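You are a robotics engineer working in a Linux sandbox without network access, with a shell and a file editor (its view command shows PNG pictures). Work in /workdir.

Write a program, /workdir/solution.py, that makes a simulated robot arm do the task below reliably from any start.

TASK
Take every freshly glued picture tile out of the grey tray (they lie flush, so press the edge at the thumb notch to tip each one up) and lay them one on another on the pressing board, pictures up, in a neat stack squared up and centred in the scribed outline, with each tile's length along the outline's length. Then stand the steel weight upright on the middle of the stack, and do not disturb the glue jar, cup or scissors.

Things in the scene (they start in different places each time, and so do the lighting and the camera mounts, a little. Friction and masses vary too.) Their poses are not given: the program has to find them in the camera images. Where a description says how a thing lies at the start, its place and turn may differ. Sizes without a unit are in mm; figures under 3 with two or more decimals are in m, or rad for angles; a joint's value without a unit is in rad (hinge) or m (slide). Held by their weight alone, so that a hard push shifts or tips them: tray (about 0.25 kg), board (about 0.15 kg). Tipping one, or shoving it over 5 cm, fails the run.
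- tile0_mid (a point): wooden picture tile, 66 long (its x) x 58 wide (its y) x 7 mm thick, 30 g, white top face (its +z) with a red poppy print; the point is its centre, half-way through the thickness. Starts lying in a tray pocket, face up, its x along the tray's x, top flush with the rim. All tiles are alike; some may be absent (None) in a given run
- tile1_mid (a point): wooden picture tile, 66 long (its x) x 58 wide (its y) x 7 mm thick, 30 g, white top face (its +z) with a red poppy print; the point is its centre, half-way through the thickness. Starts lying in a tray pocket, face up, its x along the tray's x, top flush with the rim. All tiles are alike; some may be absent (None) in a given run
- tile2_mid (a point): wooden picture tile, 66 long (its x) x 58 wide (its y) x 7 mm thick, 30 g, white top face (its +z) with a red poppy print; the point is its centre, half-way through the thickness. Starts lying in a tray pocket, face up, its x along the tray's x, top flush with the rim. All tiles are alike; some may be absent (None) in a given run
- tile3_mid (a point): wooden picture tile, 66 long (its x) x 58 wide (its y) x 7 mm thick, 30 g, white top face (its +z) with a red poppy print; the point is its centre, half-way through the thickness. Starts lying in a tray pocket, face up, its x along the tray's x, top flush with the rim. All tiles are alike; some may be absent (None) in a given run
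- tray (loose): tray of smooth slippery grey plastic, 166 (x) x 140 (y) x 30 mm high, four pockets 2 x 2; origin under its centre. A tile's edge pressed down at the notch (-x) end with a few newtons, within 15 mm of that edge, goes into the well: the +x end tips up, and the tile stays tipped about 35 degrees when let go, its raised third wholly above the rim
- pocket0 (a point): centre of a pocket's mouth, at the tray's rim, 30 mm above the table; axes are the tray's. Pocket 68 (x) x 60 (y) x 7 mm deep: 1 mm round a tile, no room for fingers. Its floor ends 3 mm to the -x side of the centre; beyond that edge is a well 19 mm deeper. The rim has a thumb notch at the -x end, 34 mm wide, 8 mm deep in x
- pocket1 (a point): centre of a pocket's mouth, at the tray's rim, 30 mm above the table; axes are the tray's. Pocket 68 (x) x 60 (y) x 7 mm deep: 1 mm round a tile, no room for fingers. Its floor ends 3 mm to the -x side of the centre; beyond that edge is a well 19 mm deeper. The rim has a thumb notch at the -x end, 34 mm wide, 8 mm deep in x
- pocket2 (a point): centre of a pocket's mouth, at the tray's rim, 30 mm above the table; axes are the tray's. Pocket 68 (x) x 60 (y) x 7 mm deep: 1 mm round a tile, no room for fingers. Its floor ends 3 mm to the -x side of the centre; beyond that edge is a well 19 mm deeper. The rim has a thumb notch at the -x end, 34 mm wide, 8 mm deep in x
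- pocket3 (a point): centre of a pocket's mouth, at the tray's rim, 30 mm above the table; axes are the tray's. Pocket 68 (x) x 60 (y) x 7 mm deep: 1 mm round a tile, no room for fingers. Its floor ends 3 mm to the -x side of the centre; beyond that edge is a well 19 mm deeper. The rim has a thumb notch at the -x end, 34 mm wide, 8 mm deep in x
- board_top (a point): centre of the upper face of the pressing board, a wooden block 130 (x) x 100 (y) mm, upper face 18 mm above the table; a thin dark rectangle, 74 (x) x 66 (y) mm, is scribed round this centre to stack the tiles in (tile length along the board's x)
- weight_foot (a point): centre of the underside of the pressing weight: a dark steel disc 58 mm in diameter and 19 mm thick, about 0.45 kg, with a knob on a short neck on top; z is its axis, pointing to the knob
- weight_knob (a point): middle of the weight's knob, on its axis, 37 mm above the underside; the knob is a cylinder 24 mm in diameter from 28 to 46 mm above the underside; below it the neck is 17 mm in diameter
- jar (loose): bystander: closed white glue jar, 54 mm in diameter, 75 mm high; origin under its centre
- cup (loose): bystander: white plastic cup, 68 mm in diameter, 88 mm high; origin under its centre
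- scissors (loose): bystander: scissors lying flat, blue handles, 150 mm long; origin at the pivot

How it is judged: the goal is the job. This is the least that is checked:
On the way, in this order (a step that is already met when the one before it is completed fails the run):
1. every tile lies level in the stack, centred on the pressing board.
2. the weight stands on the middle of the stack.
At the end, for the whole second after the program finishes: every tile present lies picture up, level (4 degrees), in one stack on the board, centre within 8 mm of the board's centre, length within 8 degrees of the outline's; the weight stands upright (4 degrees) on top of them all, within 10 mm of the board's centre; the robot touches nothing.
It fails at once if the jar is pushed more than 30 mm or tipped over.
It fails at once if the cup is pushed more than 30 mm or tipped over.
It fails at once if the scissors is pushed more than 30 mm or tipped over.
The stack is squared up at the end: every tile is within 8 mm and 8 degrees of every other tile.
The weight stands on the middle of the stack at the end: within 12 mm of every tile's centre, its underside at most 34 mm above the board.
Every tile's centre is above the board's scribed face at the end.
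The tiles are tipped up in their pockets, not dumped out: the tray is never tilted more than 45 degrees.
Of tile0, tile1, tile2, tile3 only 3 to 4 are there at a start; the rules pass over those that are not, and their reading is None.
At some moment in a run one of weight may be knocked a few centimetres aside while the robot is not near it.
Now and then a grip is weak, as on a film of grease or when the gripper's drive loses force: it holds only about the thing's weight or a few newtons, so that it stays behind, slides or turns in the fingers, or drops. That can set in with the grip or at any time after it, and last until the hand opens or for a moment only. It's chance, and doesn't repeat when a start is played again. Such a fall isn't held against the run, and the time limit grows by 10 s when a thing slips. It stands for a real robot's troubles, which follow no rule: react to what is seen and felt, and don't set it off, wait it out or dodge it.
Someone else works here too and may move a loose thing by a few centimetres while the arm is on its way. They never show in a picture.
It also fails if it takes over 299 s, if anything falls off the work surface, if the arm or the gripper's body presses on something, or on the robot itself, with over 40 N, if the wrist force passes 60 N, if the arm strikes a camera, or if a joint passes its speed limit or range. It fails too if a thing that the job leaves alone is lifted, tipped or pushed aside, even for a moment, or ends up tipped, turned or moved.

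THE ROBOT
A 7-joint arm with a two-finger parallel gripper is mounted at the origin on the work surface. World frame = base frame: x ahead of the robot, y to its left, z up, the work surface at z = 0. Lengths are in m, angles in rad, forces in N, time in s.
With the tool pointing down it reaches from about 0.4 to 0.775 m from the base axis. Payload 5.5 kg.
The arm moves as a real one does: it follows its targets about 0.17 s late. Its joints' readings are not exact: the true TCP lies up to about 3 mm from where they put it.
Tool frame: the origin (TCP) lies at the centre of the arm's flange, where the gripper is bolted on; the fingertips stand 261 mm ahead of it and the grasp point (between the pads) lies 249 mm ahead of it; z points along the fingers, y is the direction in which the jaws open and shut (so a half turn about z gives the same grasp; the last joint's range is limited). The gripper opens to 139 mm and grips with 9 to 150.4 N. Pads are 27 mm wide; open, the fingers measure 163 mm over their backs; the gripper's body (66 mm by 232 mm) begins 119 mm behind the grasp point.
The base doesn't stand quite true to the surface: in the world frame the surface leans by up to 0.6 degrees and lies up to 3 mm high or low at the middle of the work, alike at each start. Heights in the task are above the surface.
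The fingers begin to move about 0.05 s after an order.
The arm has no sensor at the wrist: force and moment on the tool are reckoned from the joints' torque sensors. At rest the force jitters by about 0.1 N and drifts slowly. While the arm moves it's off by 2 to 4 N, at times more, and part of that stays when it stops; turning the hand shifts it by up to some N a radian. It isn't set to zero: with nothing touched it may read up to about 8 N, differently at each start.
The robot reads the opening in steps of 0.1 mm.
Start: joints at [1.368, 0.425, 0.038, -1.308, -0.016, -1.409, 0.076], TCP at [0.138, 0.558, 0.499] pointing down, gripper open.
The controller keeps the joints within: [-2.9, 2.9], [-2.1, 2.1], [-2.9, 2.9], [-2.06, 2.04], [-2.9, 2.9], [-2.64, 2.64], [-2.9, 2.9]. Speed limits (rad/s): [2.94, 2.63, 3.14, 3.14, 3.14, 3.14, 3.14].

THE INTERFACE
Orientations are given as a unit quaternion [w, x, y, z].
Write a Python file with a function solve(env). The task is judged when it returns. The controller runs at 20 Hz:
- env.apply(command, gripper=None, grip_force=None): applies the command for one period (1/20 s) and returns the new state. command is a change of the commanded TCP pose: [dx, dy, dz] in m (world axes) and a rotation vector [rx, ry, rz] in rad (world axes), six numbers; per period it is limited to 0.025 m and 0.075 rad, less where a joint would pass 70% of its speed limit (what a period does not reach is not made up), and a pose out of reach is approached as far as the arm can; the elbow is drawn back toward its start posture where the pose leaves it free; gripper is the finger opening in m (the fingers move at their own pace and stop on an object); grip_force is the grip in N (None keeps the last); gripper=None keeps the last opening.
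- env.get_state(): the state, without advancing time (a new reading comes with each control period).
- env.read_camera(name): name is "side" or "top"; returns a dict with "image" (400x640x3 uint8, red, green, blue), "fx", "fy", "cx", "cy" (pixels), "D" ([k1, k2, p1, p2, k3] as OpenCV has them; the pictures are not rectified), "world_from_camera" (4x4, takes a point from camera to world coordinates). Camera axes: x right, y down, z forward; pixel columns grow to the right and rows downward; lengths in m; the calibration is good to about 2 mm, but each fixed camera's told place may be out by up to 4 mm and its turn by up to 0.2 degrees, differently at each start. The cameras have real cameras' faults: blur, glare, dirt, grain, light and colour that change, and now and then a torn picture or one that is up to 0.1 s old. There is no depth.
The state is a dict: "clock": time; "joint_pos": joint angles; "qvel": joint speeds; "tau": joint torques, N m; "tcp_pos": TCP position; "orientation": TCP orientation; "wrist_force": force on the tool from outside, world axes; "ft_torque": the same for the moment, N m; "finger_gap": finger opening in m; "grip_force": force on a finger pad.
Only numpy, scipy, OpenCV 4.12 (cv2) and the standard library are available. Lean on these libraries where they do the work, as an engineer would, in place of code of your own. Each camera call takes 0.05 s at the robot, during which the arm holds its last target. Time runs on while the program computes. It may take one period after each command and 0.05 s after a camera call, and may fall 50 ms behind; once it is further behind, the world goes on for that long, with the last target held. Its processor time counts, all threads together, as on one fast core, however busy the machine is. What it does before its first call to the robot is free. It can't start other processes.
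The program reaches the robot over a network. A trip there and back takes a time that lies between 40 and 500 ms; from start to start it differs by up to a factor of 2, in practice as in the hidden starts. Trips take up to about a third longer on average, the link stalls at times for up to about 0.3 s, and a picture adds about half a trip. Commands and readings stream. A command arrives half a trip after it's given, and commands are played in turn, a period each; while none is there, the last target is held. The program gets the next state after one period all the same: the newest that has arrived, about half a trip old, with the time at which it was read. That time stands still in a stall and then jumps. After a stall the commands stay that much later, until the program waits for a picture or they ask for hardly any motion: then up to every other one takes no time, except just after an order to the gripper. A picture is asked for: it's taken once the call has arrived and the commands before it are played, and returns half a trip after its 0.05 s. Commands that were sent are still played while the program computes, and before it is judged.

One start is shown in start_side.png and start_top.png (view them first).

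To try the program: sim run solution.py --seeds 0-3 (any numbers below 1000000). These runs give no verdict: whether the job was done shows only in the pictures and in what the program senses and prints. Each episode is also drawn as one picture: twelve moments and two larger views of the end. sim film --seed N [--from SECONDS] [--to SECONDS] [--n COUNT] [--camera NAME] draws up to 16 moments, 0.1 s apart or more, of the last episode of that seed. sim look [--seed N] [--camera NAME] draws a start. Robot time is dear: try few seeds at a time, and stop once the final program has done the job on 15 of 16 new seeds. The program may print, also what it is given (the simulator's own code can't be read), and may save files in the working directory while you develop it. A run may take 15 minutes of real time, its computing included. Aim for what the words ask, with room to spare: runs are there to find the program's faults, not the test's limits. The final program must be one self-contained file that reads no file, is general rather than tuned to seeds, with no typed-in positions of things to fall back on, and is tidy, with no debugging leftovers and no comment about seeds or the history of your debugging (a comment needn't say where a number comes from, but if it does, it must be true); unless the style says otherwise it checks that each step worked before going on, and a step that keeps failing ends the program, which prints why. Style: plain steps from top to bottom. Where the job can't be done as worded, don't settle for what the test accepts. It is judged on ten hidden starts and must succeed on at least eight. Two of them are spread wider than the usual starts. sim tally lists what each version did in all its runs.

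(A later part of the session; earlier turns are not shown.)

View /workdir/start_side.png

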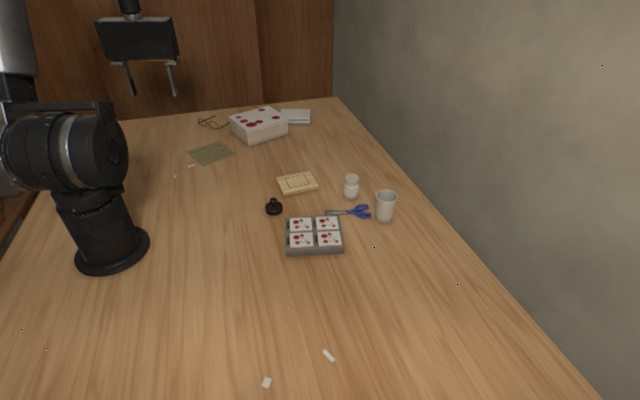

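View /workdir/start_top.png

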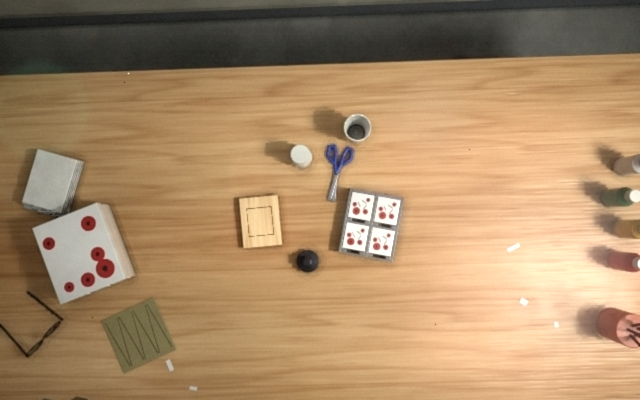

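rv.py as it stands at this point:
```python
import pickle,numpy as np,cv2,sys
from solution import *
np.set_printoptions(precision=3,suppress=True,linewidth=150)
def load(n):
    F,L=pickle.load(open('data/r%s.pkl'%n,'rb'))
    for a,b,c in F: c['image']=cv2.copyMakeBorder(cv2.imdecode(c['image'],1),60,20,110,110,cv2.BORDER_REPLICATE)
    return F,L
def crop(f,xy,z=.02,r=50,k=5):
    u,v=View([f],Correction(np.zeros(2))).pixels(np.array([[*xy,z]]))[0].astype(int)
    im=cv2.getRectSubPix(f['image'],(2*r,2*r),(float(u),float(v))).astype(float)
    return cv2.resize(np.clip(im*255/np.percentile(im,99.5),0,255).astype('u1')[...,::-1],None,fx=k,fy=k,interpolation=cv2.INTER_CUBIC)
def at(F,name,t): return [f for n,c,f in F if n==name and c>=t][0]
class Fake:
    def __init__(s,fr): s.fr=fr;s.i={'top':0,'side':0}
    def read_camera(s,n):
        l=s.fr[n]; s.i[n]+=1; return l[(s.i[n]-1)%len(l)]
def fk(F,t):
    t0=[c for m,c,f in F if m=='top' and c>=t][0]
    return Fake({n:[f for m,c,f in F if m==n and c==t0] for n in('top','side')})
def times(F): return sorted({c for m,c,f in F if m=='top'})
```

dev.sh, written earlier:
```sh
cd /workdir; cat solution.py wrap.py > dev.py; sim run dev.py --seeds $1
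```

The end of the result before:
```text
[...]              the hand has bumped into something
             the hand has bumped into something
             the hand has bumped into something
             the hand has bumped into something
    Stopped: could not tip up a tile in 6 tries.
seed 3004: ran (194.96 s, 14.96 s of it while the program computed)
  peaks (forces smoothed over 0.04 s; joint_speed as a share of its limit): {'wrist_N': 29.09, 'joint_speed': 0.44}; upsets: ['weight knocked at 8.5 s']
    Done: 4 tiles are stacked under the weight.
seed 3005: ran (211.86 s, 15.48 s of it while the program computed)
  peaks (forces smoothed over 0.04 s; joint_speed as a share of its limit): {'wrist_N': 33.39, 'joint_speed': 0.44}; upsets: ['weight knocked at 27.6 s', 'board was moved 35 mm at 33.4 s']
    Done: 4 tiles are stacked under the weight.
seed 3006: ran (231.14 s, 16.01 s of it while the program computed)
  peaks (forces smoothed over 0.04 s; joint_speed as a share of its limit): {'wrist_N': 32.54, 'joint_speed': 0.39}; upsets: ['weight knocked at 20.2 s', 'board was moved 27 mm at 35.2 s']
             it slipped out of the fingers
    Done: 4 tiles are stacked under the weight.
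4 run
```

```bash
cd /workdir; rm -f data/r*; sh dev.sh 3002-3003 | cut -c1-200
```

```text
seed 3002: ran (95.24 s, 11.79 s of it while the program computed)
  peaks (forces smoothed over 0.04 s; joint_speed as a share of its limit): {'wrist_N': 27.05, 'joint_speed': 0.4}; upsets: ['weight knocked at 30.8 s']
  printed:
       # p p p p [] n0/4 T(479 -139 -10 1.00 1.00) B(425.2 258.6 10.6 1.00) W(418 146 0) off [0.0, 0.0] [0.0, 0.0]
      1.9 s: tip up a tile
          feel 39.0->28.7 (low 19.0) 5.5s [9, 12, 16, 19, 23, 25, 24, 10, -1, -1, -1, -1, -1, -1]
          feel 47.9->34.9 (low 31.4) 4.2s [4, 7, 10, 14, 18, 22, 25, 23, 14, 5, 0, -1, -2, -2]
       # p p p [] n1/4 T(479 -140 -9 0.99 0.99) B(425.2 258.6 10.6 1.00) W(418 146 0) off [0.0, 0.0] [0.0, 0.0]
     24.5 s: tip up a tile
          feel 47.9->None (low 31.4) 4.2s 
       # p p [] n2/4 T(479 -139 -10 0.99 0.97) B(425.2 258.6 10.6 0.97) W(459 158 0) off [0.0, 0.0] [0.0, 0.0]
     36.8 s: tip up a tile
          feel 47.9->37.4 (low 31.4) 3.7s [4, 6, 9, 13, 17, 20, 22, 15, 6, 0, -1, -1, -1, -1]
       # a(435 -166 29 y-9 p-37 r0) a(513 -180 29 y-9 p-37 r0) p [] n1/4 T(479 -139 -9 0.98 0.97) B(425.2 258.7 10.6 0.96) W(459 158 0) off [0.0, 0.0] [0.0, 0.0]
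     48.8 s: lay a tile level
          glance moved [79.3, -14.1]
             it has been moved
       # a(436 -166 29 y-9 p-37 r0) a(513 -180 29 y-9 p-37 r0) p [] n1/4 T(479 -139 -9 0.98 0.97) B(425.2 258.7 10.6 0.96) W(459 158 0) off [0.0, 0.0] [0.0, 0.0]
     54.8 s: lay a tile level
          glance moved [79.3, -14.1]
             it has been moved
       # a(436 -166 29 y-10 p-37 r0) a(513 -180 29 y-10 p-37 r0) p [] n1/4 T(480 -139 -10 0.98 0.97) B(425.2 258.6 10.6 0.97) W(459 158 0) off [0.0, 0.0] [0.0, 0.0]
     60.8 s: lay a tile level
          glance moved [79.3, -14.0]
             it has been moved
       # a(513 -180 29 y-9 p-37 r0) p [] n2/4 T(480 -139 -9 0.98 0.97) B(425.2 258.7 10.6 0.96) W(459 158 0) off [0.0, 0.0] [0.0, 0.0]
     66.8 s: lay a tile level
          glance moved [-79.8, 13.3]
             it has been moved
       # a(436 -166 29 y-9 p-37 r0) a(513 -180 29 y-9 p-37 r0) p [] n1/4 T(479 -140 -9 0.99 0.97) B(425.2 258.6 10.6 0.97) W(459 158 0) off [0.0, 0.0] [0.0, 0.0]
     73.3 s: lay a tile level
          glance moved [79.3, -14.0]
             it has been moved
       # a(436 -166 29 y-9 p-37 r0) a(513 -180 29 y-9 p-37 r0) p [] n1/4 T(479 -139 -9 0.98 0.97) B(425.2 258.6 10.6 0.97) W(459 158 0) off [0.0, 0.0] [0.0, 0.0]
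     79.3 s: lay a tile level
          glance moved [79.3, -14.0]
             it has been moved
       # a(436 -166 29 y-9 p-37 r0) a(513 -180 29 y-9 p-37 r0) p [] n1/4 T(479 -139 -9 0.99 0.97) B(425.2 258.7 10.6 0.96) W(459 158 0) off [0.0, 0.0] [0.0, 0.0]
     85.5 s: lay a tile level
          glance moved [79.3, -14.0]
             it has been moved
       # a(436 -166 29 y-9 p-37 r0) a(513 -180 29 y-9 p-37 r0) p [] n1/4 T(479 -140 -9 0.99 0.97) B(425.2 258.6 10.6 0.97) W(459 158 0) off [0.0, 0.0] [0.0, 0.0]
    Stopped: could not lay a tile level in 6 tries.
    {'park': 20, 'move': 20, 'settle': 5, 'feel_down': 18, 'release': 3} frames 65
    /workdir/data/r57658.pkl
seed 3003: ran (234.12 s, 18.45 s of it while the program computed)
  peaks (forces smoothed over 0.04 s; joint_speed as a share of its limit): {'wrist_N': 36.97, 'joint_speed': 0.44}; upsets: ['weight knocked at 10.0 s']
  printed:
       # p p p [] n0/3 T(496 130 6 1.00 1.00) B(427.3 -197.5 2.5 1.00) W(609 -49 0) off [0.0, 0.0] [0.0, 0.0]
      1.9 s: tip up a tile
          feel 39.0->26.6 (low 19.0) 5.2s [-3, -3, -3, -3, -3, -3, 2, 8, 12, 18, 22, 29, 25, -3]
          feel 45.7->35.9 (low 29.2) 3.3s [0, 0, 1, 4, 7, 9, 13, 15, 18, 17, 10, 4, 2, 0]
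       # p p [] n1/3 T(496 130 6 0.99 0.98) B(427.2 -197.5 2.5 1.00) W(620 -98 0) off [0.0, 0.0] [0.0, 0.0]
     25.1 s: tip up a tile
          feel 45.7->33.7 (low 29.2) 4.3s [5, 9, 12, 15, 18, 22, 21, 17, 9, 4, 0, -1, -1, -2]
       # a(460 92 29 y6 p-37 r0) a(453 160 29 y6 p-37 r0) p [] n0/3 T(496 130 6 1.00 0.97) B(427.3 -197.5 2.5 1.00) W(620 -98 0) off [0.0, 0.0] [0.0, 0.0]
     38.8 s: lay a tile level
             the hand has bumped into something
       # p p [] n1/3 T(488 129 5 0.95 0.97) B(427.4 -197.5 2.5 1.00) W(620 -98 0) off [0.0, 0.0] [0.0, 0.0]
     46.9 s: tip up a tile
          feel 45.7->37.5 (low 29.2) 3.4s [3, 6, 8, 12, 15, 19, 21, 22, 18, 9, 4, 1, 1, -1]
       # a(450 92 29 y4 p-37 r0) a(445 160 29 y4 p-37 r0) p [] n0/3 T(488 128 4 0.95 0.96) B(427.3 -197.5 2.5 1.00) W(620 -98 0) off [0.0, 0.0] [0.0, 0.0]
     59.6 s: lay a tile level
             the hand has bumped into something
       # p p [] n1/3 T(478 129 3 0.93 0.97) B(427.3 -197.5 2.5 1.00) W(620 -98 0) off [0.0, 0.0] [0.0, 0.0]
     67.7 s: tip up a tile
          feel 45.7->36.1 (low 29.2) 3.7s [5, 9, 12, 14, 20, 23, 22, 17, 8, 3, -2, -2, -1, -1]
       # a(439 91 29 y3 p-37 r0) p [] n1/3 T(478 129 3 0.93 0.96) B(427.2 -197.5 2.5 1.00) W(620 -98 0) off [0.0, 0.0] [0.0, 0.0]
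     80.4 s: lay a tile level
             the hand has bumped into something
       # a(431 90 29 y4 p-37 r0) p p [] n0/3 T(468 128 4 0.94 0.98) B(427.4 -197.5 2.5 1.00) W(620 -98 0) off [0.0, 0.0] [0.0, 0.0]
     88.1 s: lay a tile level
          feel 33.0->None (low 28.5) 2.3s 
       # p p f(417 -52 7 y2 p0 r0) [] n0/3 T(467 124 5 0.96 0.98) B(427.4 -197.5 2.5 1.00) W(620 -98 0) off [-0.1, 2.1] [-0.2, 3.4]
    102.0 s: stack a tile
          feel 8.4->-1.5 (low -10.2) 4.7s [-1, -1, -1, -1, 3, 15, 19, 22, 31, 37, 36, 25, 4, -1]
          feel 28.0->19.1 (low 6.3) 4.0s [-1, -1, -1, -1, -1, 4, 11, 13, 16, 21, 24, 25, 20, 0]
       # p p s(426 -196 25 y3 p0 r0) [([-0.6, 1.1], 0.2)] n1/3 T(466 126 5 0.93 0.98) B(427.1 -197.4 2.4 0.99) W(621 -99 0) off [-0.0, 0.9] [-0.2, 3.4]
    121.8 s: tip up a tile
          feel 46.2->35.8 (low 29.7) 3.5s [-1, -1, 3, 6, 9, 13, 16, 20, 23, 20, 12, 5, 2, 0]
       # a(425 155 29 y5 p-37 r0) p s(427 -196 25 y3 p0 r0) [([-0.6, 1.2], 0.2)] n1/3 T(467 124 5 0.96 0.96) B(427.3 -197.5 2.5 0.99) W(620 -100 0) off [-0.0, 0.9] [-0.2, 3.4]
    134.6 s: lay a tile level
          feel 33.2->None (low 28.7) 2.3s 
       # p f(417 -50 7 y2 p0 r0) s(427 -196 25 y3 p0 r0) [([-0.6, 1.3], 0.2)] n1/3 T(466 124 5 0.97 0.96) B(427.3 -197.5 2.5 0.99) W(620 -99 0) off [-0.0, 0.9] [-0.2, 3.5]
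    149.1 s: stack a tile
          feel 6.7->None (low -0.8) 3.2s 
          feel 34.3->25.5 (low 17.9) 4.1s [-2, -2, -2, -2, -2, 0, 12, 14, 16, 21, 25, 26, 18, 1]
       # p s(426 -198 32 y3 p0 r0) [([-0.8, -0.2], 0.4)] n2/3 T(465 125 5 0.96 0.96) B(427.0 -197.4 2.5 0.95) W(619 -100 0) off [-0.1, 1.0] [-0.2, 3.5]
    167.6 s: tip up a tile
          feel 45.8->35.7 (low 29.3) 3.4s [-1, 1, 3, 6, 9, 12, 14, 18, 19, 18, 12, 7, 4, 2]
       # a(502 162 29 y6 p-37 r0) s(426 -198 32 y3 p0 r0) [([-0.7, -0.2], 0.5)] n2/3 T(465 126 6 0.92 0.95) B(426.8 -197.4 2.4 0.95) W(620 -99 0) off [-0.1, 1.0] [-0.2, 3.5]
    180.4 s: lay a tile level
          feel 32.6->None (low 28.1) 2.4s 
       # f(418 -50 7 y3 p0 r0) s(426 -198 32 y3 p0 r0) [([-0.7, -0.2], 0.4)] n2/3 T(463 126 6 0.95 0.95) B(426.9 -197.4 2.4 0.95) W(621 -99 0) off [-0.1, 1.0] [-0.1, 2.1]
    195.6 s: stack a tile
          feel 6.7->None (low -0.8) 3.2s 
          feel 40.7->32.5 (low 24.2) 3.7s [-1, -2, -1, -2, -1, 4, 11, 12, 16, 21, 24, 25, 17, -1]
       # s(426 -197 39 y3 p0 r0) [([-0.9, 0.1], 0.1)] n3/3 T(464 126 6 0.96 0.95) B(426.7 -197.4 2.6 0.86) W(621 -99 0) off [-0.0, 0.8] [-0.1, 2.1]
    213.6 s: stand the weight on the stack
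          feel 27.3->None (low 22.4) 2.7s 
             the hand has bumped into something
       #  [] n3/3 T(464 126 6 0.96 0.95) B(427.0 -197.4 2.5 0.85) W(425 -198 39) off [-0.0, 0.8] [-0.1, 2.1]
    Done: 3 tiles are stacked under the weight.
    {'park': 33, 'move': 52, 'settle': 13, 'feel_down': 61, 'release': 5, 'grip': 3} frames 164
    /workdir/data/r54757.pkl
seed 3002 drawn, picture: /workdir/pics/film_57_3002.png
seed 3003 drawn, picture: /workdir/pics/film_57_3003.png
2 run
```

```bash
cd /workdir; cat > tp.py <<'E'
from rv import *
import sys
ims=[]
for n in (57658,54757):
  F,L=load(n)
  sc=Scene(fk(F,0));sc.survey()
  for i,t in enumerate(times(F)[1:]):
    sc.env=fk(F,t);sc.look();o=[]
    if i in(0,2): ims.append(np.vstack([cv2.resize(np.clip(cv2.getRectSubPix(np.mean([f['image'] for f in sc.env.fr[c]],0).astype('f4'),(90,90),tuple(map(float,v.pixels(np.array([sc.tray[:3]]))[0])))[...,::-1]*255/np.percentile(np.mean([f['image'] for f in sc.env.fr[c]],0),99.5),0,255).astype('u1'),None,fx=5,fy=5,interpolation=cv2.INTER_CUBIC) for c,v in zip(('top','side'),sc.views)]))
    for xy in sc.tray.xy + turned(POCKETS, sc.tray.yaw):
        flush = Pose(*xy, TRAY_TOP, sc.tray.yaw)
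        T=sc.tile_in_pocket(xy)
        if T and T.state=='pocket': o.append('flush                    ');continue
        tipped = Pose(*flush.place(np.array([TIPPED_SHIFT, 0, -0.001])), flush.yaw, TIPPED_PITCH)
        pose = fit(dict.fromkeys(sc.views, TIPPED_PATTERN), tipped, "x y")
        o.append('%s %.2f %.2f %5.1f %5.1f  '%('T' if T else '-',*(v.match(TIPPED_PATTERN,pose) for v in sc.views),*(1e3*turned(pose.xy-tipped.xy,-flush.yaw))))
    print(n,round(t),*o,len(sc.env.fr['top']),round(sc.env.fr['top'][0]['image'].mean()))
cv2.imwrite('z.png',np.hstack(ims))
E
python3 tp.py
```

View /workdir/z.png

```text
57658 25 - 0.72 0.62   5.1   1.1   flush                     flush                     flush                     2 149
57658 37 - 0.72 0.66   5.1   0.7   - 0.74 0.64   5.3   0.4   flush                     flush                     2 148
57658 49 T 0.73 0.66   4.9   0.9   - 0.75 0.65   5.3   0.5   T 0.76 0.67   3.3  -0.4   flush                     2 197
57658 55 T 0.72 0.66   5.0   0.9   - 0.73 0.65   5.4   0.6   T 0.76 0.66   3.4  -0.3   flush                     2 148
57658 61 T 0.72 0.66   5.0   0.7   - 0.73 0.66   5.3   0.4   T 0.76 0.66   3.4  -0.4   flush                     2 145
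57658 67 - 0.72 0.66   5.0   0.7   - 0.73 0.65   5.3   0.4   T 0.76 0.66   3.4  -0.4   flush                     2 183
57658 73 T 0.72 0.67   5.0   1.3   - 0.73 0.66   5.4   0.9   T 0.76 0.66   3.4  -0.1   flush                     2 148
57658 79 T 0.72 0.66   5.0   0.8   - 0.73 0.65   5.4   0.5   T 0.76 0.66   3.5  -0.4   flush                     2 148
57658 85 T 0.73 0.67   4.9   1.2   - 0.73 0.66   5.5   0.7   T 0.77 0.67   3.3  -0.3   flush                     2 108
57658 92 T 0.72 0.67   5.0   1.2   - 0.73 0.66   5.5   0.9   T 0.76 0.67   3.4  -0.1   flush                     2 132
54757 25 flush                     - 0.45 0.60   4.9  -0.0   - -0.07 0.42   1.6   1.3   flush                     6 4
54757 39 T 0.32 0.78   3.4   0.3   T 0.34 0.73   4.2   0.8   - 0.00 0.47   4.3   7.4   flush                     6 5
54757 47 flush                     - 0.34 0.64   4.2   1.1   - 0.00 0.52   5.7   7.5   flush                     6 5
54757 60 T 0.34 0.79   3.0   0.2   T 0.33 0.73   3.5   1.1   - 0.00 0.51   5.7   7.9   flush                     6 0
54757 68 flush                     - 0.42 0.61   5.0   0.1   - 0.00 0.54   6.7   5.5   flush                     6 6
54757 80 T 0.59 0.78   3.2  -1.7   - 0.49 0.65   4.6   0.2   - -0.11 0.48   3.5   0.2   flush                     6 4
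54757 88 T 0.36 0.67   3.8  -1.0   flush                     - 0.00 0.52   6.9   6.6   flush                     6 6
54757 102 - 0.00 0.51   7.6   5.8   flush                     - 0.00 0.52   6.4   6.7   flush                     6 5
54757 122 - 0.44 0.45   5.4   0.3   flush                     - 0.47 0.48   4.3   0.5   flush                     6 5
54757 135 - 0.00 0.48   2.1  -4.8   T 0.34 0.75   4.2   0.4   - 0.00 0.50   5.8   7.1   flush                     6 4
54757 149 - 0.00 0.54   2.9   2.7   - 0.00 0.48   4.4  -0.5   - 0.00 0.50   4.4   6.6   flush                     6 5
54757 168 - -0.08 0.55   2.3   0.7   - 0.00 0.48   5.4   0.7   - 0.15 0.46   1.9   2.1   flush                     6 5
54757 180 - 0.56 0.56   3.7   0.1   - 0.48 0.49   5.0   0.4   - 0.56 0.42   3.0   0.0   T 0.76 0.76   4.2  -1.9   6 22
54757 196 - 0.17 0.53   1.6   0.3   - 0.00 0.48   5.8   0.5   - 0.26 0.50   1.1   0.2   - 0.30 0.45   0.6  -3.0   6 10
54757 214 - 0.00 0.53   3.2   1.6   - 0.00 0.47   5.6  -0.3   - -0.07 0.51   1.3  -0.4   - 0.00 0.50   3.0  -2.3   6 5
54757 229 - -0.07 0.52   2.4   0.1   - 0.00 0.53   6.0   0.5   - -0.08 0.49   2.7   0.8   - 0.00 0.48   4.5   1.7   6 11
```

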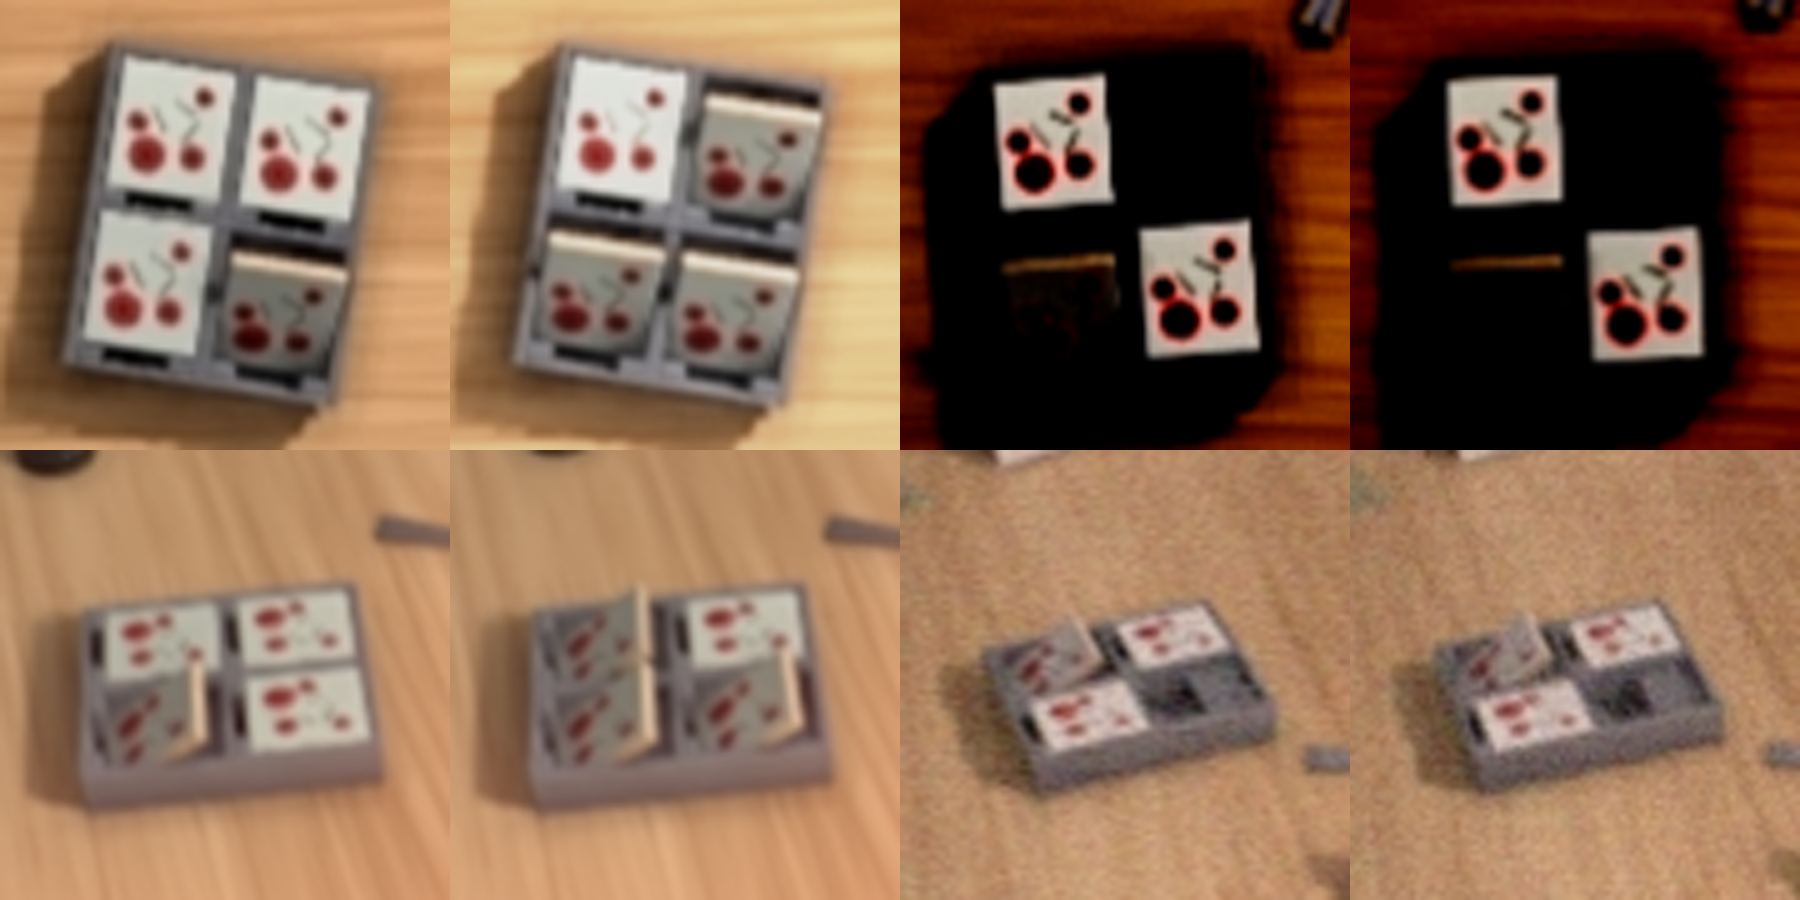

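```bash
cd /workdir && cat -n solution.py | sed -n 1,520p
```

```bash
cd /workdir && cat -n solution.py | sed -n 520,1000p
```

```bash
cd /workdir && cat tp.py rv.py ed.py wrap.py dev.sh; ls data | head -80; sim tally | tail -30
```

```text
     1	"""Take the picture tiles out of the tray, stack them on the board and stand the weight on them.
     2	
     3	Every tile takes three steps: one finger tips it up; it is lifted out by its raised end and laid
     4	level on a free spot of the table; there it is gripped afresh, at its middle, and stacked.
     5	Both cameras look after every step, and what they show decides the next one, so a slip or a
     6	moved thing is dealt with by the same steps.  Lengths are in m, angles in rad.
     7	"""
     8	from collections import Counter, deque, namedtuple
     9	
    10	import cv2
    11	import numpy as np
    12	from scipy import ndimage
    13	from scipy.optimize import least_squares
    14	from scipy.spatial.transform import Rotation
    15	
    16	cv2.setNumThreads(1)
    17	DEG = np.pi / 180
    18	UP = np.array([0.0, 0.0, 1.0])
    19	
    20	# The things: half length and half width, heights.
    21	TILE, TILE_THICK = np.array([0.033, 0.029]), 0.007
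    22	POPPIES = [(-0.0142, 0.0105, 0.0088), (0.0017, 0.0174, 0.0049),      # x, y, radius on a tile
    23	           (-0.0122, -0.0124, 0.0059), (0.0186, -0.0146, 0.0042)]
    24	STEMS = [((-0.002, 0.002), (0.009, 0.009)), ((-0.005, -0.006), (0.007, -0.013)),     # their ends
    25	         ((0.009, -0.012), (0.015, 0.0))]
    26	TRAY, TRAY_TOP = np.array([0.083, 0.070]), 0.030
    27	POCKETS = np.array([(x, y) for x in (-0.036, 0.044) for y in (-0.034, 0.034)])
    28	TIPPED_SHIFT, TIPPED_PITCH = -0.008, -37 * DEG      # a tipped tile's face, from its pocket's centre
    29	BOARD, BOARD_TOP = np.array([0.065, 0.050]), 0.018
    30	OUTLINE = np.array([0.037, 0.033])
    31	WEIGHT_PARTS = [(0.029, 0.0, 0.019), (0.0085, 0.019, 0.028), (0.012, 0.028, 0.046)]  # radius, z, z
    32	WEIGHT_RADIUS, WEIGHT_TOP, KNOB_WIDTH = 0.029, 0.046, 0.024
    33	
    34	# The robot.
    35	FINGER_LENGTH, FINGER_THICK, PAD_WIDTH = 0.261, 0.012, 0.027
    36	GRIP_FORCE = 15.0       # N; so light that a held thing gives way before the wrist is overloaded
    37	TOUCH_FORCE = 8.0       # N
    38	BUMP_FORCE = 16.0       # N
    39	TOUCH_LEAD = 0.0015     # the arm is stiff: each mm commanded past a contact adds nearly 30 N
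    40	BACK_OFF = 0.0018
    41	PARK = np.array([0.33, 0.05, 0.20])     # fingertips here leave both cameras a clear view
    42	SAFE_HEIGHT = 0.11      # above the tallest bystander
    43	
    44	# The search in the pictures.
    45	CELL = 0.0025
    46	WORK_CENTRE, WORK_HALF = np.array([0.56, 0.0]), np.array([0.26, 0.45])
    47	
    48	# What counts as done.
    49	STACK_TOLERANCE, TURN_TOLERANCE, WEIGHT_TOLERANCE = 0.0035, 3 * DEG, 0.007
    50	LEVEL_TOLERANCE = 9 * DEG
    51	TRIES = 6               # of one step at one height of the stack
    52	
    53	
    54	class Retry(Exception):
    55	    """A step went wrong: look again and carry on from what is seen."""
    56	
    57	
    58	class GiveUp(Exception):
    59	    """The job cannot be finished."""
    60	
    61	
    62	# ------------------------------------------------------------------------------------ geometry
    63	
    64	class Pose(namedtuple("Pose", "x y z yaw pitch roll", defaults=(0.0, 0.0, 0.0))):
    65	    """A thing's turn and the centre of its upper face (of its foot, for the weight)."""
    66	
    67	    @property
    68	    def xy(self):
    69	        return np.array([self.x, self.y])
    70	
    71	    @property
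    72	    def rotation(self):
    73	        return Rotation.from_euler("ZYX", self[3:])
    74	
    75	    @property
    76	    def tilt(self):
    77	        return np.arccos(np.cos(self.pitch) * np.cos(self.roll))
    78	
    79	    def place(self, points):
    80	        """World coordinates of points given in the thing's frame."""
    81	        return points @ self.rotation.as_matrix().T + self[:3]
    82	
    83	    def distance(self, xy, half):
    84	        """How far points lie outside a rectangle round this pose (negative inside)."""
    85	        beyond = np.abs(turned(xy - self.xy, -self.yaw)) - half
    86	        return np.linalg.norm(np.maximum(beyond, 0), axis=-1) + np.minimum(beyond.max(axis=-1), 0)
    87	
    88	
    89	def turned(xy, yaw):
    90	    c, s = np.cos(yaw), np.sin(yaw)
    91	    return np.asarray(xy) @ np.array([[c, s], [-s, c]])
    92	
    93	
    94	def half_turn(angle):
    95	    """The same line's direction, between -90 and 90 degrees."""
    96	    return (angle + np.pi / 2) % np.pi - np.pi / 2
    97	
    98	
    99	def grid(half, cell=CELL):
   100	    """Points (rows along y, columns along x) that cover a rectangle round the origin."""
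   101	    nx, ny = np.ceil(np.asarray(half) / cell).astype(int)
   102	    x, y = np.meshgrid(np.arange(-nx, nx + 1) * cell, np.arange(-ny, ny + 1) * cell)
   103	    return np.stack([x, y, np.zeros_like(x)], axis=-1)
   104	
   105	
   106	def box_corners(low, high):
   107	    return np.array(np.meshgrid(*zip(low, high))).reshape(3, -1).T
   108	
   109	
   110	def hand_rotation(yaw, lean=0.0, spin=0.0):
   111	    """Fingers down, jaws across the heading `yaw`; `lean` tips the wrist along the heading."""
   112	    return Rotation.from_euler("ZYZ", [yaw, lean, spin]) * Rotation.from_euler("x", np.pi)
   113	
   114	
   115	class Correction:
   116	    """A small error that varies over the table, interpolated between the places it was measured."""
   117	
   118	    def __init__(self, default):
   119	        self.default, self.samples = default, []
   120	
   121	    def note(self, xy, value):
   122	        self.samples = [s for s in self.samples if np.linalg.norm(s[0] - xy) > 0.03]
   123	        self.samples.append((np.array(xy), value))
   124	
   125	    def gaps(self, xy):
   126	        return np.array([np.linalg.norm(place - xy) for place, _ in self.samples])
   127	
   128	    def at(self, xy):
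   129	        if not self.samples:
   130	            return self.default
   131	        weights = 1 / (self.gaps(xy) ** 2 + 0.02 ** 2)
   132	        return np.average([value for _, value in self.samples], axis=0, weights=weights)
   133	
   134	
   135	# -------------------------------------------------------------------------------------- vision
   136	
   137	# A flat picture to look for: square arrays over grid(), and the layer of a View it is compared to.
   138	Pattern = namedtuple("Pattern", "layer points values mask")
   139	
   140	
   141	def blur(image, sigma):
   142	    return cv2.GaussianBlur(np.float32(image), (0, 0), sigma)
   143	
   144	
   145	def local_contrast(image):
   146	    """Lines and edges, whatever the light."""
   147	    around = blur(image, 2.5)
   148	    return 30 * np.tanh(6 * (blur(image, 0.7) - around) / (around + 3))
   149	
   150	
   151	def standardised(values):
   152	    values = values - values.mean()
   153	    return values / (np.linalg.norm(values) + 1e-6)
   154	
   155	
   156	class View:
   157	    """The mean of some frames of one camera.  `shift` makes it agree with the other camera."""
   158	
   159	    def __init__(self, frames, shift):
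   160	        camera = frames[0]
   161	        self.shift = shift
   162	        self.position = camera["world_from_camera"][:3, 3]
   163	        self.rotation = camera["world_from_camera"][:3, :3]
   164	        self.matrix = np.array([[camera["fx"], 0, camera["cx"]], [0, camera["fy"], camera["cy"]],
   165	                                [0, 0, 1]])
   166	        image = np.mean([frame["image"] for frame in frames], axis=0, dtype=np.float32)
   167	        image = cv2.undistort(image, self.matrix, np.asarray(camera["D"], float))
   168	        red, green, blue = cv2.split(image)
   169	        self.layers = {"print": blur((green + blue) / 2, 0.5),
   170	                       "edges": local_contrast((red + green) / 2),
   171	                       "light": blur(red, 0.5),
   172	                       "shade": 30 * np.log(blur(np.maximum(red, blue), 0.5) + 10)}
   173	
   174	    def pixels(self, points):
   175	        flat = points.reshape(-1, 3)
   176	        flat = flat + np.append(self.shift.at(flat[:, :2].mean(axis=0)), 0)
   177	        rays = (flat - self.position) @ (self.rotation @ self.matrix.T)
   178	        return (rays[:, :2] / rays[:, 2:]).reshape(points.shape[:-1] + (2,))
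   179	
   180	    def sample(self, layer, points):
   181	        pixels = np.moveaxis(self.pixels(points), -1, 0)[::-1]
   182	        return ndimage.map_coordinates(self.layers[layer], pixels, float, order=1, mode="nearest")
   183	
   184	    def along_ray(self, points, z):
   185	        """Where points would be if they looked the same from this camera but lay at height z."""
   186	        rays = np.asarray(points) - self.position
   187	        return self.position + rays * (z - self.position[2]) / rays[..., 2:]
   188	
   189	    def at_height(self, pose, z):
   190	        return Pose(*self.along_ray(pose[:3], z)[:2], z, *pose[3:])
   191	
   192	    def blank(self, corners):
   193	        """Wipe out the edges where a convex body stands in the way."""
   194	        hull = cv2.convexHull(np.int32(np.round(self.pixels(corners))))
   195	        cv2.fillConvexPoly(self.layers["edges"], hull, 0)
   196	
   197	    def search(self, pattern, centre, half, z, yaws, count=1):
   198	        """The `count` level poses in a rectangle at height z that match a pattern best."""
   199	        size = len(pattern.values)
   200	        points = grid(np.asarray(half) + CELL * (size // 2)) + [*centre, z]
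   201	        plan = self.sample(pattern.layer, points)
   202	        plan = np.float32(plan - plan.mean())
   203	        scores = []
   204	        for yaw in yaws:
   205	            turn = cv2.getRotationMatrix2D((size // 2, size // 2), -yaw / DEG, 1)
   206	            values, mask = (cv2.warpAffine(np.float32(a), turn, (size, size))
   207	                            for a in (pattern.values, pattern.mask))
   208	            mask = mask > 0.5
   209	            kernel = np.zeros_like(values)
   210	            kernel[mask] = standardised(values[mask])
   211	            total, squares = (cv2.filter2D(a, -1, np.float32(mask)) for a in (plan, plan ** 2))
   212	            spread = np.maximum(squares - total ** 2 / mask.sum(), 0) + 0.05 * mask.sum()
   213	            scores.append(cv2.filter2D(plan, -1, kernel) / np.sqrt(spread))
   214	        inner = np.s_[size // 2:-(size // 2), size // 2:-(size // 2)]
   215	        best, which, points = np.max(scores, 0)[inner], np.argmax(scores, 0)[inner], points[inner]
   216	        peaks = np.argwhere(best == ndimage.maximum_filter(best, round(0.04 / CELL) + 1))
   217	        peaks = sorted(map(tuple, peaks), key=lambda peak: -best[peak])[:count]
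   218	        return [(best[peak], Pose(*points[peak], yaws[which[peak]])) for peak in peaks]
   219	
   220	    def compare(self, pattern, pose):
   221	        """What is seen where a pattern lies at a pose, and the pattern, both standardised."""
   222	        seen = self.sample(pattern.layer, pose.place(pattern.points[pattern.mask]))
   223	        return standardised(seen), standardised(pattern.values[pattern.mask])
   224	
   225	    def match(self, pattern, pose):
   226	        """Correlation of the picture with a pattern at a pose."""
   227	        return np.dot(*self.compare(pattern, pose))
   228	
   229	    def cut_out(self, layer, pose, half, holes=(), hole_half=None):
   230	        """A thing and its close surroundings as a pattern, less the parts that will change."""
   231	        points = grid([np.linalg.norm(half + 0.01)] * 2)
   232	        mask = np.all(np.abs(points[..., :2]) <= half + 0.01, axis=-1)
   233	        for hole in holes:
   234	            mask &= np.any(np.abs(points[..., :2] - hole) > hole_half, axis=-1)
   235	        return Pattern(layer, points, self.sample(layer, pose.place(points)), mask)
   236	
   237	
   238	def fit(patterns, pose, free):
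   239	    """Refine the named parts of a pose until each view in `patterns` matches its pattern best."""
   240	    index = [Pose._fields.index(name) for name in free.split()]
   241	    unit = np.array([0.001, 0.001, 0.001, 0.03, 0.03, 0.03])[index]
   242	
   243	    def changed(step):
   244	        values = np.array(pose)
   245	        values[index] += step * unit
   246	        return Pose(*values)
   247	
   248	    def mismatch(step):
   249	        return np.concatenate([np.subtract(*view.compare(pattern, changed(step)))
   250	                               for view, pattern in patterns.items()])
   251	
   252	    return changed(least_squares(mismatch, np.zeros(len(index)), ftol=1e-4, max_nfev=25).x)
   253	
   254	
   255	def follow(patterns, pose):
   256	    """Where a thing that was at `pose` is now, and how well it matches there."""
   257	    yaws = pose.yaw + np.arange(-24, 25, 4) * DEG
   258	    guesses = [view.search(pattern, pose.xy, (0.08, 0.08), pose.z, yaws)[0][1]
   259	               for view, pattern in patterns.items()]
   260	    found = [fit(patterns, guess, "x y yaw") for guess in [pose] + guesses]
   261	    matches = [np.mean([view.match(pattern, new) for view, pattern in patterns.items()]) for new in found]
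   262	    return found[np.argmax(matches)], max(matches)
   263	
   264	
   265	def tile_pattern():
   266	    points = grid([np.linalg.norm(TILE)] * 2)
   267	    values = np.ones(points.shape[:2])
   268	    for x, y, radius in POPPIES:
   269	        values -= 0.5 + 0.5 * np.tanh((radius - np.linalg.norm(points - [x, y, 0], axis=-1)) / 0.0025)
   270	    for ends in STEMS:
   271	        gaps = np.linalg.norm(points[..., None, :2] - np.linspace(*ends, 12), axis=-1).min(axis=-1)
   272	        values -= 0.3 * np.exp(-(gaps / 0.0025) ** 2)
   273	    return Pattern("print", points, values, np.all(np.abs(points[..., :2]) < TILE - 0.0025, axis=-1))
   274	
   275	
   276	def tipped_pattern():
   277	    """A tipped tile darkens towards the well and has the grey tray round it."""
   278	    _, points, values, _ = tile_pattern()
   279	    x, y = points[..., 0], points[..., 1]
   280	    edge = Pose(0, 0, 0).distance(points[..., :2], TILE)
   281	    inside = 0.5 - 0.5 * np.tanh(edge / 0.002)
   282	    face = np.interp(x, [-0.03, 0.015], [0.5, 1]) * (0.2 + 0.8 * values)
   283	    return Pattern("print", points, inside * face + (1 - inside) * 0.45,
   284	                   (edge < 0.005) & (x > -0.024) & (y < 0.024))
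   285	
   286	
   287	def board_pattern():
   288	    points = grid([np.linalg.norm(BOARD + 0.006)] * 2)
   289	    edge, line = (Pose(0, 0, 0).distance(points[..., :2], half) for half in (BOARD, OUTLINE))
   290	    halo = np.exp(-((edge - 0.002) / 0.003) ** 2)
   291	    picture = 140 - 12 * np.tanh(edge / 0.0015) - 15 * halo - 45 * np.exp(-(line / 0.0018) ** 2)
   292	    return Pattern("edges", points, local_contrast(picture), edge < 0.006)
   293	
   294	
   295	def weight_pattern(view, foot, margin=0.012):
   296	    """The weight's dark silhouette as one camera sees it, cast on the plane it stands on."""
   297	    points = grid([0.1, 0.1])
   298	    silhouette = np.zeros(points.shape[:2], np.uint8)
   299	    angles = np.linspace(0, 2 * np.pi, 32)
   300	    for radius, *heights in WEIGHT_PARTS:
   301	        rims = np.array([[radius * np.cos(a), radius * np.sin(a), z] for a in angles for z in heights])
   302	        cells = (view.along_ray(rims + foot[:3], foot.z)[:, :2] - foot.xy - points[0, 0, :2]) / CELL
   303	        cv2.fillConvexPoly(silhouette, cv2.convexHull(np.int32(cells * 16)), 255, shift=4)
   304	    mask = ndimage.distance_transform_edt(silhouette == 0) * CELL < margin
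   305	    return Pattern("shade", points, -blur(silhouette / 255, 1.0) ** 2, mask)
   306	
   307	
   308	TILE_PATTERN, TIPPED_PATTERN, BOARD_PATTERN = tile_pattern(), tipped_pattern(), board_pattern()
   309	
   310	# `state` is one of "pocket", "askew" (tipped, or anywhere it cannot be stacked from), "flat", "stacked".
   311	Tile = namedtuple("Tile", "pose state")
   312	
   313	
   314	class Scene:
   315	    """Where the things are, in the top camera's coordinates with heights above the table."""
   316	
   317	    def __init__(self, env):
   318	        self.env = env
   319	        self.shifts = {"top": Correction(np.zeros(2)), "side": Correction(np.zeros(2))}
   320	        self.tiles, self.count, self.stacked, self.weight = [], 0, 0, None
   321	
   322	    def photograph(self, name, count=2):
   323	        """Take `count` frames, or more if they are dark."""
   324	        frames = [self.env.read_camera(name) for _ in range(count)]
   325	        while len(frames) < 3 * count and sum(frame["image"].mean() for frame in frames) < 25 * count:
   326	            frames.append(self.env.read_camera(name))
   327	        return View(frames, self.shifts[name])
   328	
   329	    def survey(self):
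   330	        """The first look: count the tiles and learn what tray and board look like."""
   331	        self.top, self.side = self.photograph("top", 4), self.photograph("side", 3)
   332	        poses = [fit({self.top: TILE_PATTERN}, pose, "x y yaw") for pose in self.tile_candidates()]
   333	        poses = [pose for pose in poses if self.top.match(TILE_PATTERN, pose) > 0.75]
   334	        if len(poses) not in (3, 4):
   335	            raise Retry(f"{len(poses)} tiles are seen, not 3 or 4")
   336	        yaw = np.angle(sum(np.exp(1j * pose.yaw) for pose in poses))
   337	        places = turned([pose.xy for pose in poses], -yaw)
   338	        centre = (places.min(axis=0) + places.max(axis=0)) / 2 - POCKETS.mean(axis=0)
   339	        self.tray = Pose(*turned(centre, yaw), TRAY_TOP, yaw)
   340	        for pose in poses:
   341	            self.align_side(pose)
   342	
   343	        found = self.top.search(BOARD_PATTERN, WORK_CENTRE, WORK_HALF, BOARD_TOP,
   344	                                np.arange(-90, 90, 5) * DEG, count=8)
   345	        found = [pose for _, pose in found if self.tray.distance(pose.xy, TRAY) > 0.04]
   346	        if found:
   347	            self.board = fit({self.top: BOARD_PATTERN}, found[0], "x y yaw")
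   348	        if not found or self.top.match(BOARD_PATTERN, self.board) < 0.55:
   349	            raise Retry("the board is not seen")
   350	        self.tray_patterns = [view.cut_out("light", self.tray, TRAY, POCKETS, TILE + 0.003)
   351	                              for view in self.views]
   352	        self.board_pattern = self.top.cut_out("edges", self.board, BOARD, [(0, 0)], OUTLINE + 0.008)
   353	        self.find_weight()
   354	        self.find_tiles([])
   355	
   356	    def look(self):
   357	        self.top, self.side = self.photograph("top"), self.photograph("side")
   358	        tray, match = follow(dict(zip(self.views, self.tray_patterns)), self.tray)
   359	        if match > 0.55:
   360	            self.tray = tray
   361	        guesses = self.tile_candidates()
   362	        for guess in guesses:       # a tile dropped across the board's edge must not pass for that edge
   363	            if self.top.match(TILE_PATTERN, guess) > 0.68 and np.linalg.norm(guess.xy - self.board.xy) > 0.01:
   364	                self.top.blank(guess.place(box_corners([*-TILE - 0.008, 0], [*TILE + 0.008, 0])))
   365	        board, match = follow({self.top: self.board_pattern}, self.board)
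   366	        if match < 0.4:
   367	            raise Retry("the board is not seen")
   368	        self.board = board
   369	        self.find_tiles(guesses)
   370	        self.find_weight()
   371	        if not self.tiles and not self.weight_on_board:
   372	            raise Retry("no tile is seen")
   373	
   374	    def align_side(self, pose):
   375	        """Make the side camera agree with the top one at a tile whose height is known."""
   376	        _, seen = self.side.search(TILE_PATTERN, pose.xy, (0.025, 0.025), pose.z, [pose.yaw])[0]
   377	        seen = fit({self.side: TILE_PATTERN}, seen, "x y")
   378	        if self.side.match(TILE_PATTERN, seen) > 0.7:
   379	            shift = self.shifts["side"]
   380	            shift.note(pose.xy, shift.at(pose.xy) + seen.xy - pose.xy)
   381	
   382	    def tile_candidates(self):
   383	        found = self.top.search(TILE_PATTERN, WORK_CENTRE, WORK_HALF, TRAY_TOP,
   384	                                np.arange(-180, 180, 10) * DEG, count=7)
   385	        return [pose for score, pose in found if score > 0.55]
   386	
   387	    def tile_in_pocket(self, xy):
   388	        """The tile that lies flush or stands tipped in the pocket at xy, if any."""
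   389	        flush = Pose(*xy, TRAY_TOP, self.tray.yaw)
   390	        pose = fit(dict.fromkeys(self.views, TILE_PATTERN), flush, "x y")
   391	        top, side = (view.match(TILE_PATTERN, pose) for view in self.views)
   392	        if np.linalg.norm(pose.xy - xy) < 0.006 and (max(top, side) > 0.9 or top + side > 1.4):
   393	            return Tile(pose, "pocket")
   394	        tipped = Pose(*flush.place(np.array([TIPPED_SHIFT, 0, -0.001])), flush.yaw, TIPPED_PITCH)
   395	        pose = fit(dict.fromkeys(self.views, TIPPED_PATTERN), tipped, "x y")
   396	        top, side = (view.match(TIPPED_PATTERN, pose) for view in self.views)
   397	        if np.linalg.norm(pose.xy - tipped.xy) < 0.006 and (top > 0.78 or side > 0.66):
   398	            return Tile(pose, "askew")
   399	        return None
   400	
   401	    def measure_tile(self, guess):
   402	        """A tile's whole pose from both cameras, or None if it is no tile."""
   403	        guess = fit({self.top: TILE_PATTERN}, guess, "x y yaw")
   404	        if self.top.match(TILE_PATTERN, guess) < 0.64:
   405	            return None
   406	        starts = [self.top.at_height(guess, z)._replace(pitch=pitch * DEG, roll=roll * DEG)
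   407	                  for z in np.arange(0.002, 0.06, 0.004)
   408	                  for pitch, roll in ((0, 0), (-25, 0), (25, 0), (0, -25), (0, 25))]
   409	        start = max(starts, key=lambda pose: self.side.match(TILE_PATTERN, pose))
   410	        pose = fit(dict.fromkeys(self.views, TILE_PATTERN), start, "x y z yaw pitch roll")
   411	        top, side = (view.match(TILE_PATTERN, pose) for view in self.views)
   412	        if min(top, side) > 0.55 and top + side > 1.45:
   413	            return pose
   414	        if self.top.match(TILE_PATTERN, guess) > 0.82:      # hidden from the side: take it as level
   415	            return self.top.at_height(guess, self.height_near(guess.xy[None], 0) + TILE_THICK)
   416	        return None
   417	
   418	    def level_tile(self, pose, z):
   419	        """The exact pose of a tile known to lie level with its face at height z."""
   420	        return fit({self.top: TILE_PATTERN}, Pose(*self.top.along_ray(pose[:3], z), pose.yaw), "x y yaw")
   421	
   422	    def find_tiles(self, guesses):
   423	        """Sort the tiles in sight by how they lie.  Those out of sight are in the stack."""
   424	        pockets = self.tray.xy + turned(POCKETS, self.tray.yaw)
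   425	        tiles = list(filter(None, map(self.tile_in_pocket, pockets)))
   426	        guesses = [guess for guess in guesses
   427	                   if all(np.linalg.norm(guess.xy - tile.pose.xy) > 0.02 for tile in tiles)]
   428	        on_board = []
   429	        for pose in filter(None, map(self.measure_tile, guesses)):
   430	            if pose.tilt > LEVEL_TOLERANCE:
   431	                tiles.append(Tile(pose, "askew"))
   432	            elif self.board.distance(pose.xy, BOARD) < 0:
   433	                on_board.append(pose)
   434	            elif self.tray.distance(pose.xy, TRAY) < 0:
   435	                tiles.append(Tile(self.level_tile(pose, TRAY_TOP + TILE_THICK), "askew"))
   436	            else:
   437	                tiles.append(Tile(self.level_tile(pose, TILE_THICK), "flat"))
   438	        self.count = self.count or len(tiles)
   439	        self.stacked = max(self.count - len(tiles) - bool(on_board), 0)
   440	        if on_board:
   441	            pose = self.level_tile(max(on_board, key=lambda pose: pose.z), self.stack_top + TILE_THICK)
   442	            off = np.linalg.norm(pose.xy - self.board.xy)
   443	            if off < STACK_TOLERANCE and abs(half_turn(pose.yaw - self.board.yaw)) < TURN_TOLERANCE:
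   444	                tiles.append(Tile(pose, "stacked"))
   445	                self.stacked += 1
   446	                self.align_side(pose)
   447	            else:       # one that fell on the stack is taken off, to see that those below are in place
   448	                tiles.append(Tile(pose, "askew" if self.stacked and off > 0.012 else "flat"))
   449	        self.tiles = tiles
   450	
   451	    def weight_candidates(self):
   452	        """Places where either camera sees the weight and table, board or stack is there to bear it."""
   453	        foot = self.weight
   454	        if foot and foot.z == 0 and self.side.match(weight_pattern(self.side, foot), foot) > 0.85:
   455	            return [foot]
   456	        feet = []
   457	        for view in self.views:
   458	            pattern = weight_pattern(view, Pose(*WORK_CENTRE, 0))
   459	            for _, guess in view.search(pattern, WORK_CENTRE, WORK_HALF, 0, [0], count=2):
   460	                for z in {0, BOARD_TOP, self.stack_top}:
   461	                    foot = view.at_height(guess, z)
   462	                    if any(z == self.height_near(foot.xy, margin, weight=False) for margin in (0, 0.01)):
   463	                        feet.append(fit({view: weight_pattern(view, foot)}, foot, "x y"))
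   464	        return feet
   465	
   466	    def find_weight(self):
   467	        def matches(foot):
   468	            return [view.match(weight_pattern(view, foot), foot) for view in self.views]
   469	
   470	        def merit(foot):
   471	            return sum(matches(foot)) + 0.4 * (stack_covered and foot.z == self.stack_top)
   472	
   473	        stack_covered = self.stacked > 0 and all(self.board.distance(tile.pose.xy, BOARD) > 0
   474	                                                 for tile in self.tiles)
   475	        foot = max(self.weight_candidates(), key=merit, default=None)
   476	        clear = foot and [view for view, match in zip(self.views, matches(foot)) if match > 0.7]
   477	        if not clear:
   478	            raise Retry("the weight is not seen")
   479	        # A narrow margin keeps the weight's own shadow from pulling the fit aside.
   480	        self.weight = fit({view: weight_pattern(view, foot, 0.004) for view in clear}, foot, "x y")
   481	
   482	    @property
   483	    def views(self):
   484	        return self.top, self.side
   485	
   486	    @property
   487	    def stack_top(self):
   488	        return BOARD_TOP + self.stacked * TILE_THICK
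   489	
   490	    @property
   491	    def weight_on_board(self):
   492	        return self.board.distance(self.weight.xy, BOARD) < WEIGHT_RADIUS - 0.008
   493	
   494	    def next_tile(self):
   495	        """The tile to see to next: those out of their pockets come first, the uppermost of them foremost."""
   496	        loose = [tile for tile in self.tiles if tile.state != "stacked"]
   497	        return min(loose, key=lambda t: (t.state == "pocket", -round(t.pose.z, 3), t.pose.x), default=None)
   498	
   499	    def weight_in_place(self):
   500	        return (self.next_tile() is None and np.isclose(self.weight.z, self.stack_top)
   501	                and np.linalg.norm(self.weight.xy - self.board.xy) < WEIGHT_TOLERANCE)
   502	
   503	    def obstacles(self, weight=True):
   504	        """Pose (with the height as z) and half sizes of tray, board, stack and weight."""
   505	        stack = self.board._replace(z=self.stack_top)
   506	        things = [(self.tray, TRAY), (self.board, BOARD), (stack, TILE + 0.004)]
   507	        if weight:
   508	            things.append((self.weight._replace(z=self.weight.z + WEIGHT_TOP), np.full(2, WEIGHT_RADIUS)))
   509	        return things
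   510	
   511	    def height_near(self, points, margin, weight=True):
   512	        """The top of the tallest obstacle within `margin` of any of the points."""
   513	        return max([0.0] + [pose.z for pose, half in self.obstacles(weight)
   514	                            if pose.distance(points, half).min() < margin])
   515	
   516	    def free_spot(self):
   517	        """A bare place on the table within easy reach, near the way from tray to board."""
   518	        spots = grid((0.07, 0.33), 0.01).reshape(-1, 3)[:, :2] + [0.44, 0]
   519	        spots = spots[np.linalg.norm(spots, axis=1) > 0.42]
   520	        things = self.obstacles() + [(tile.pose, TILE) for tile in self.tiles]
```

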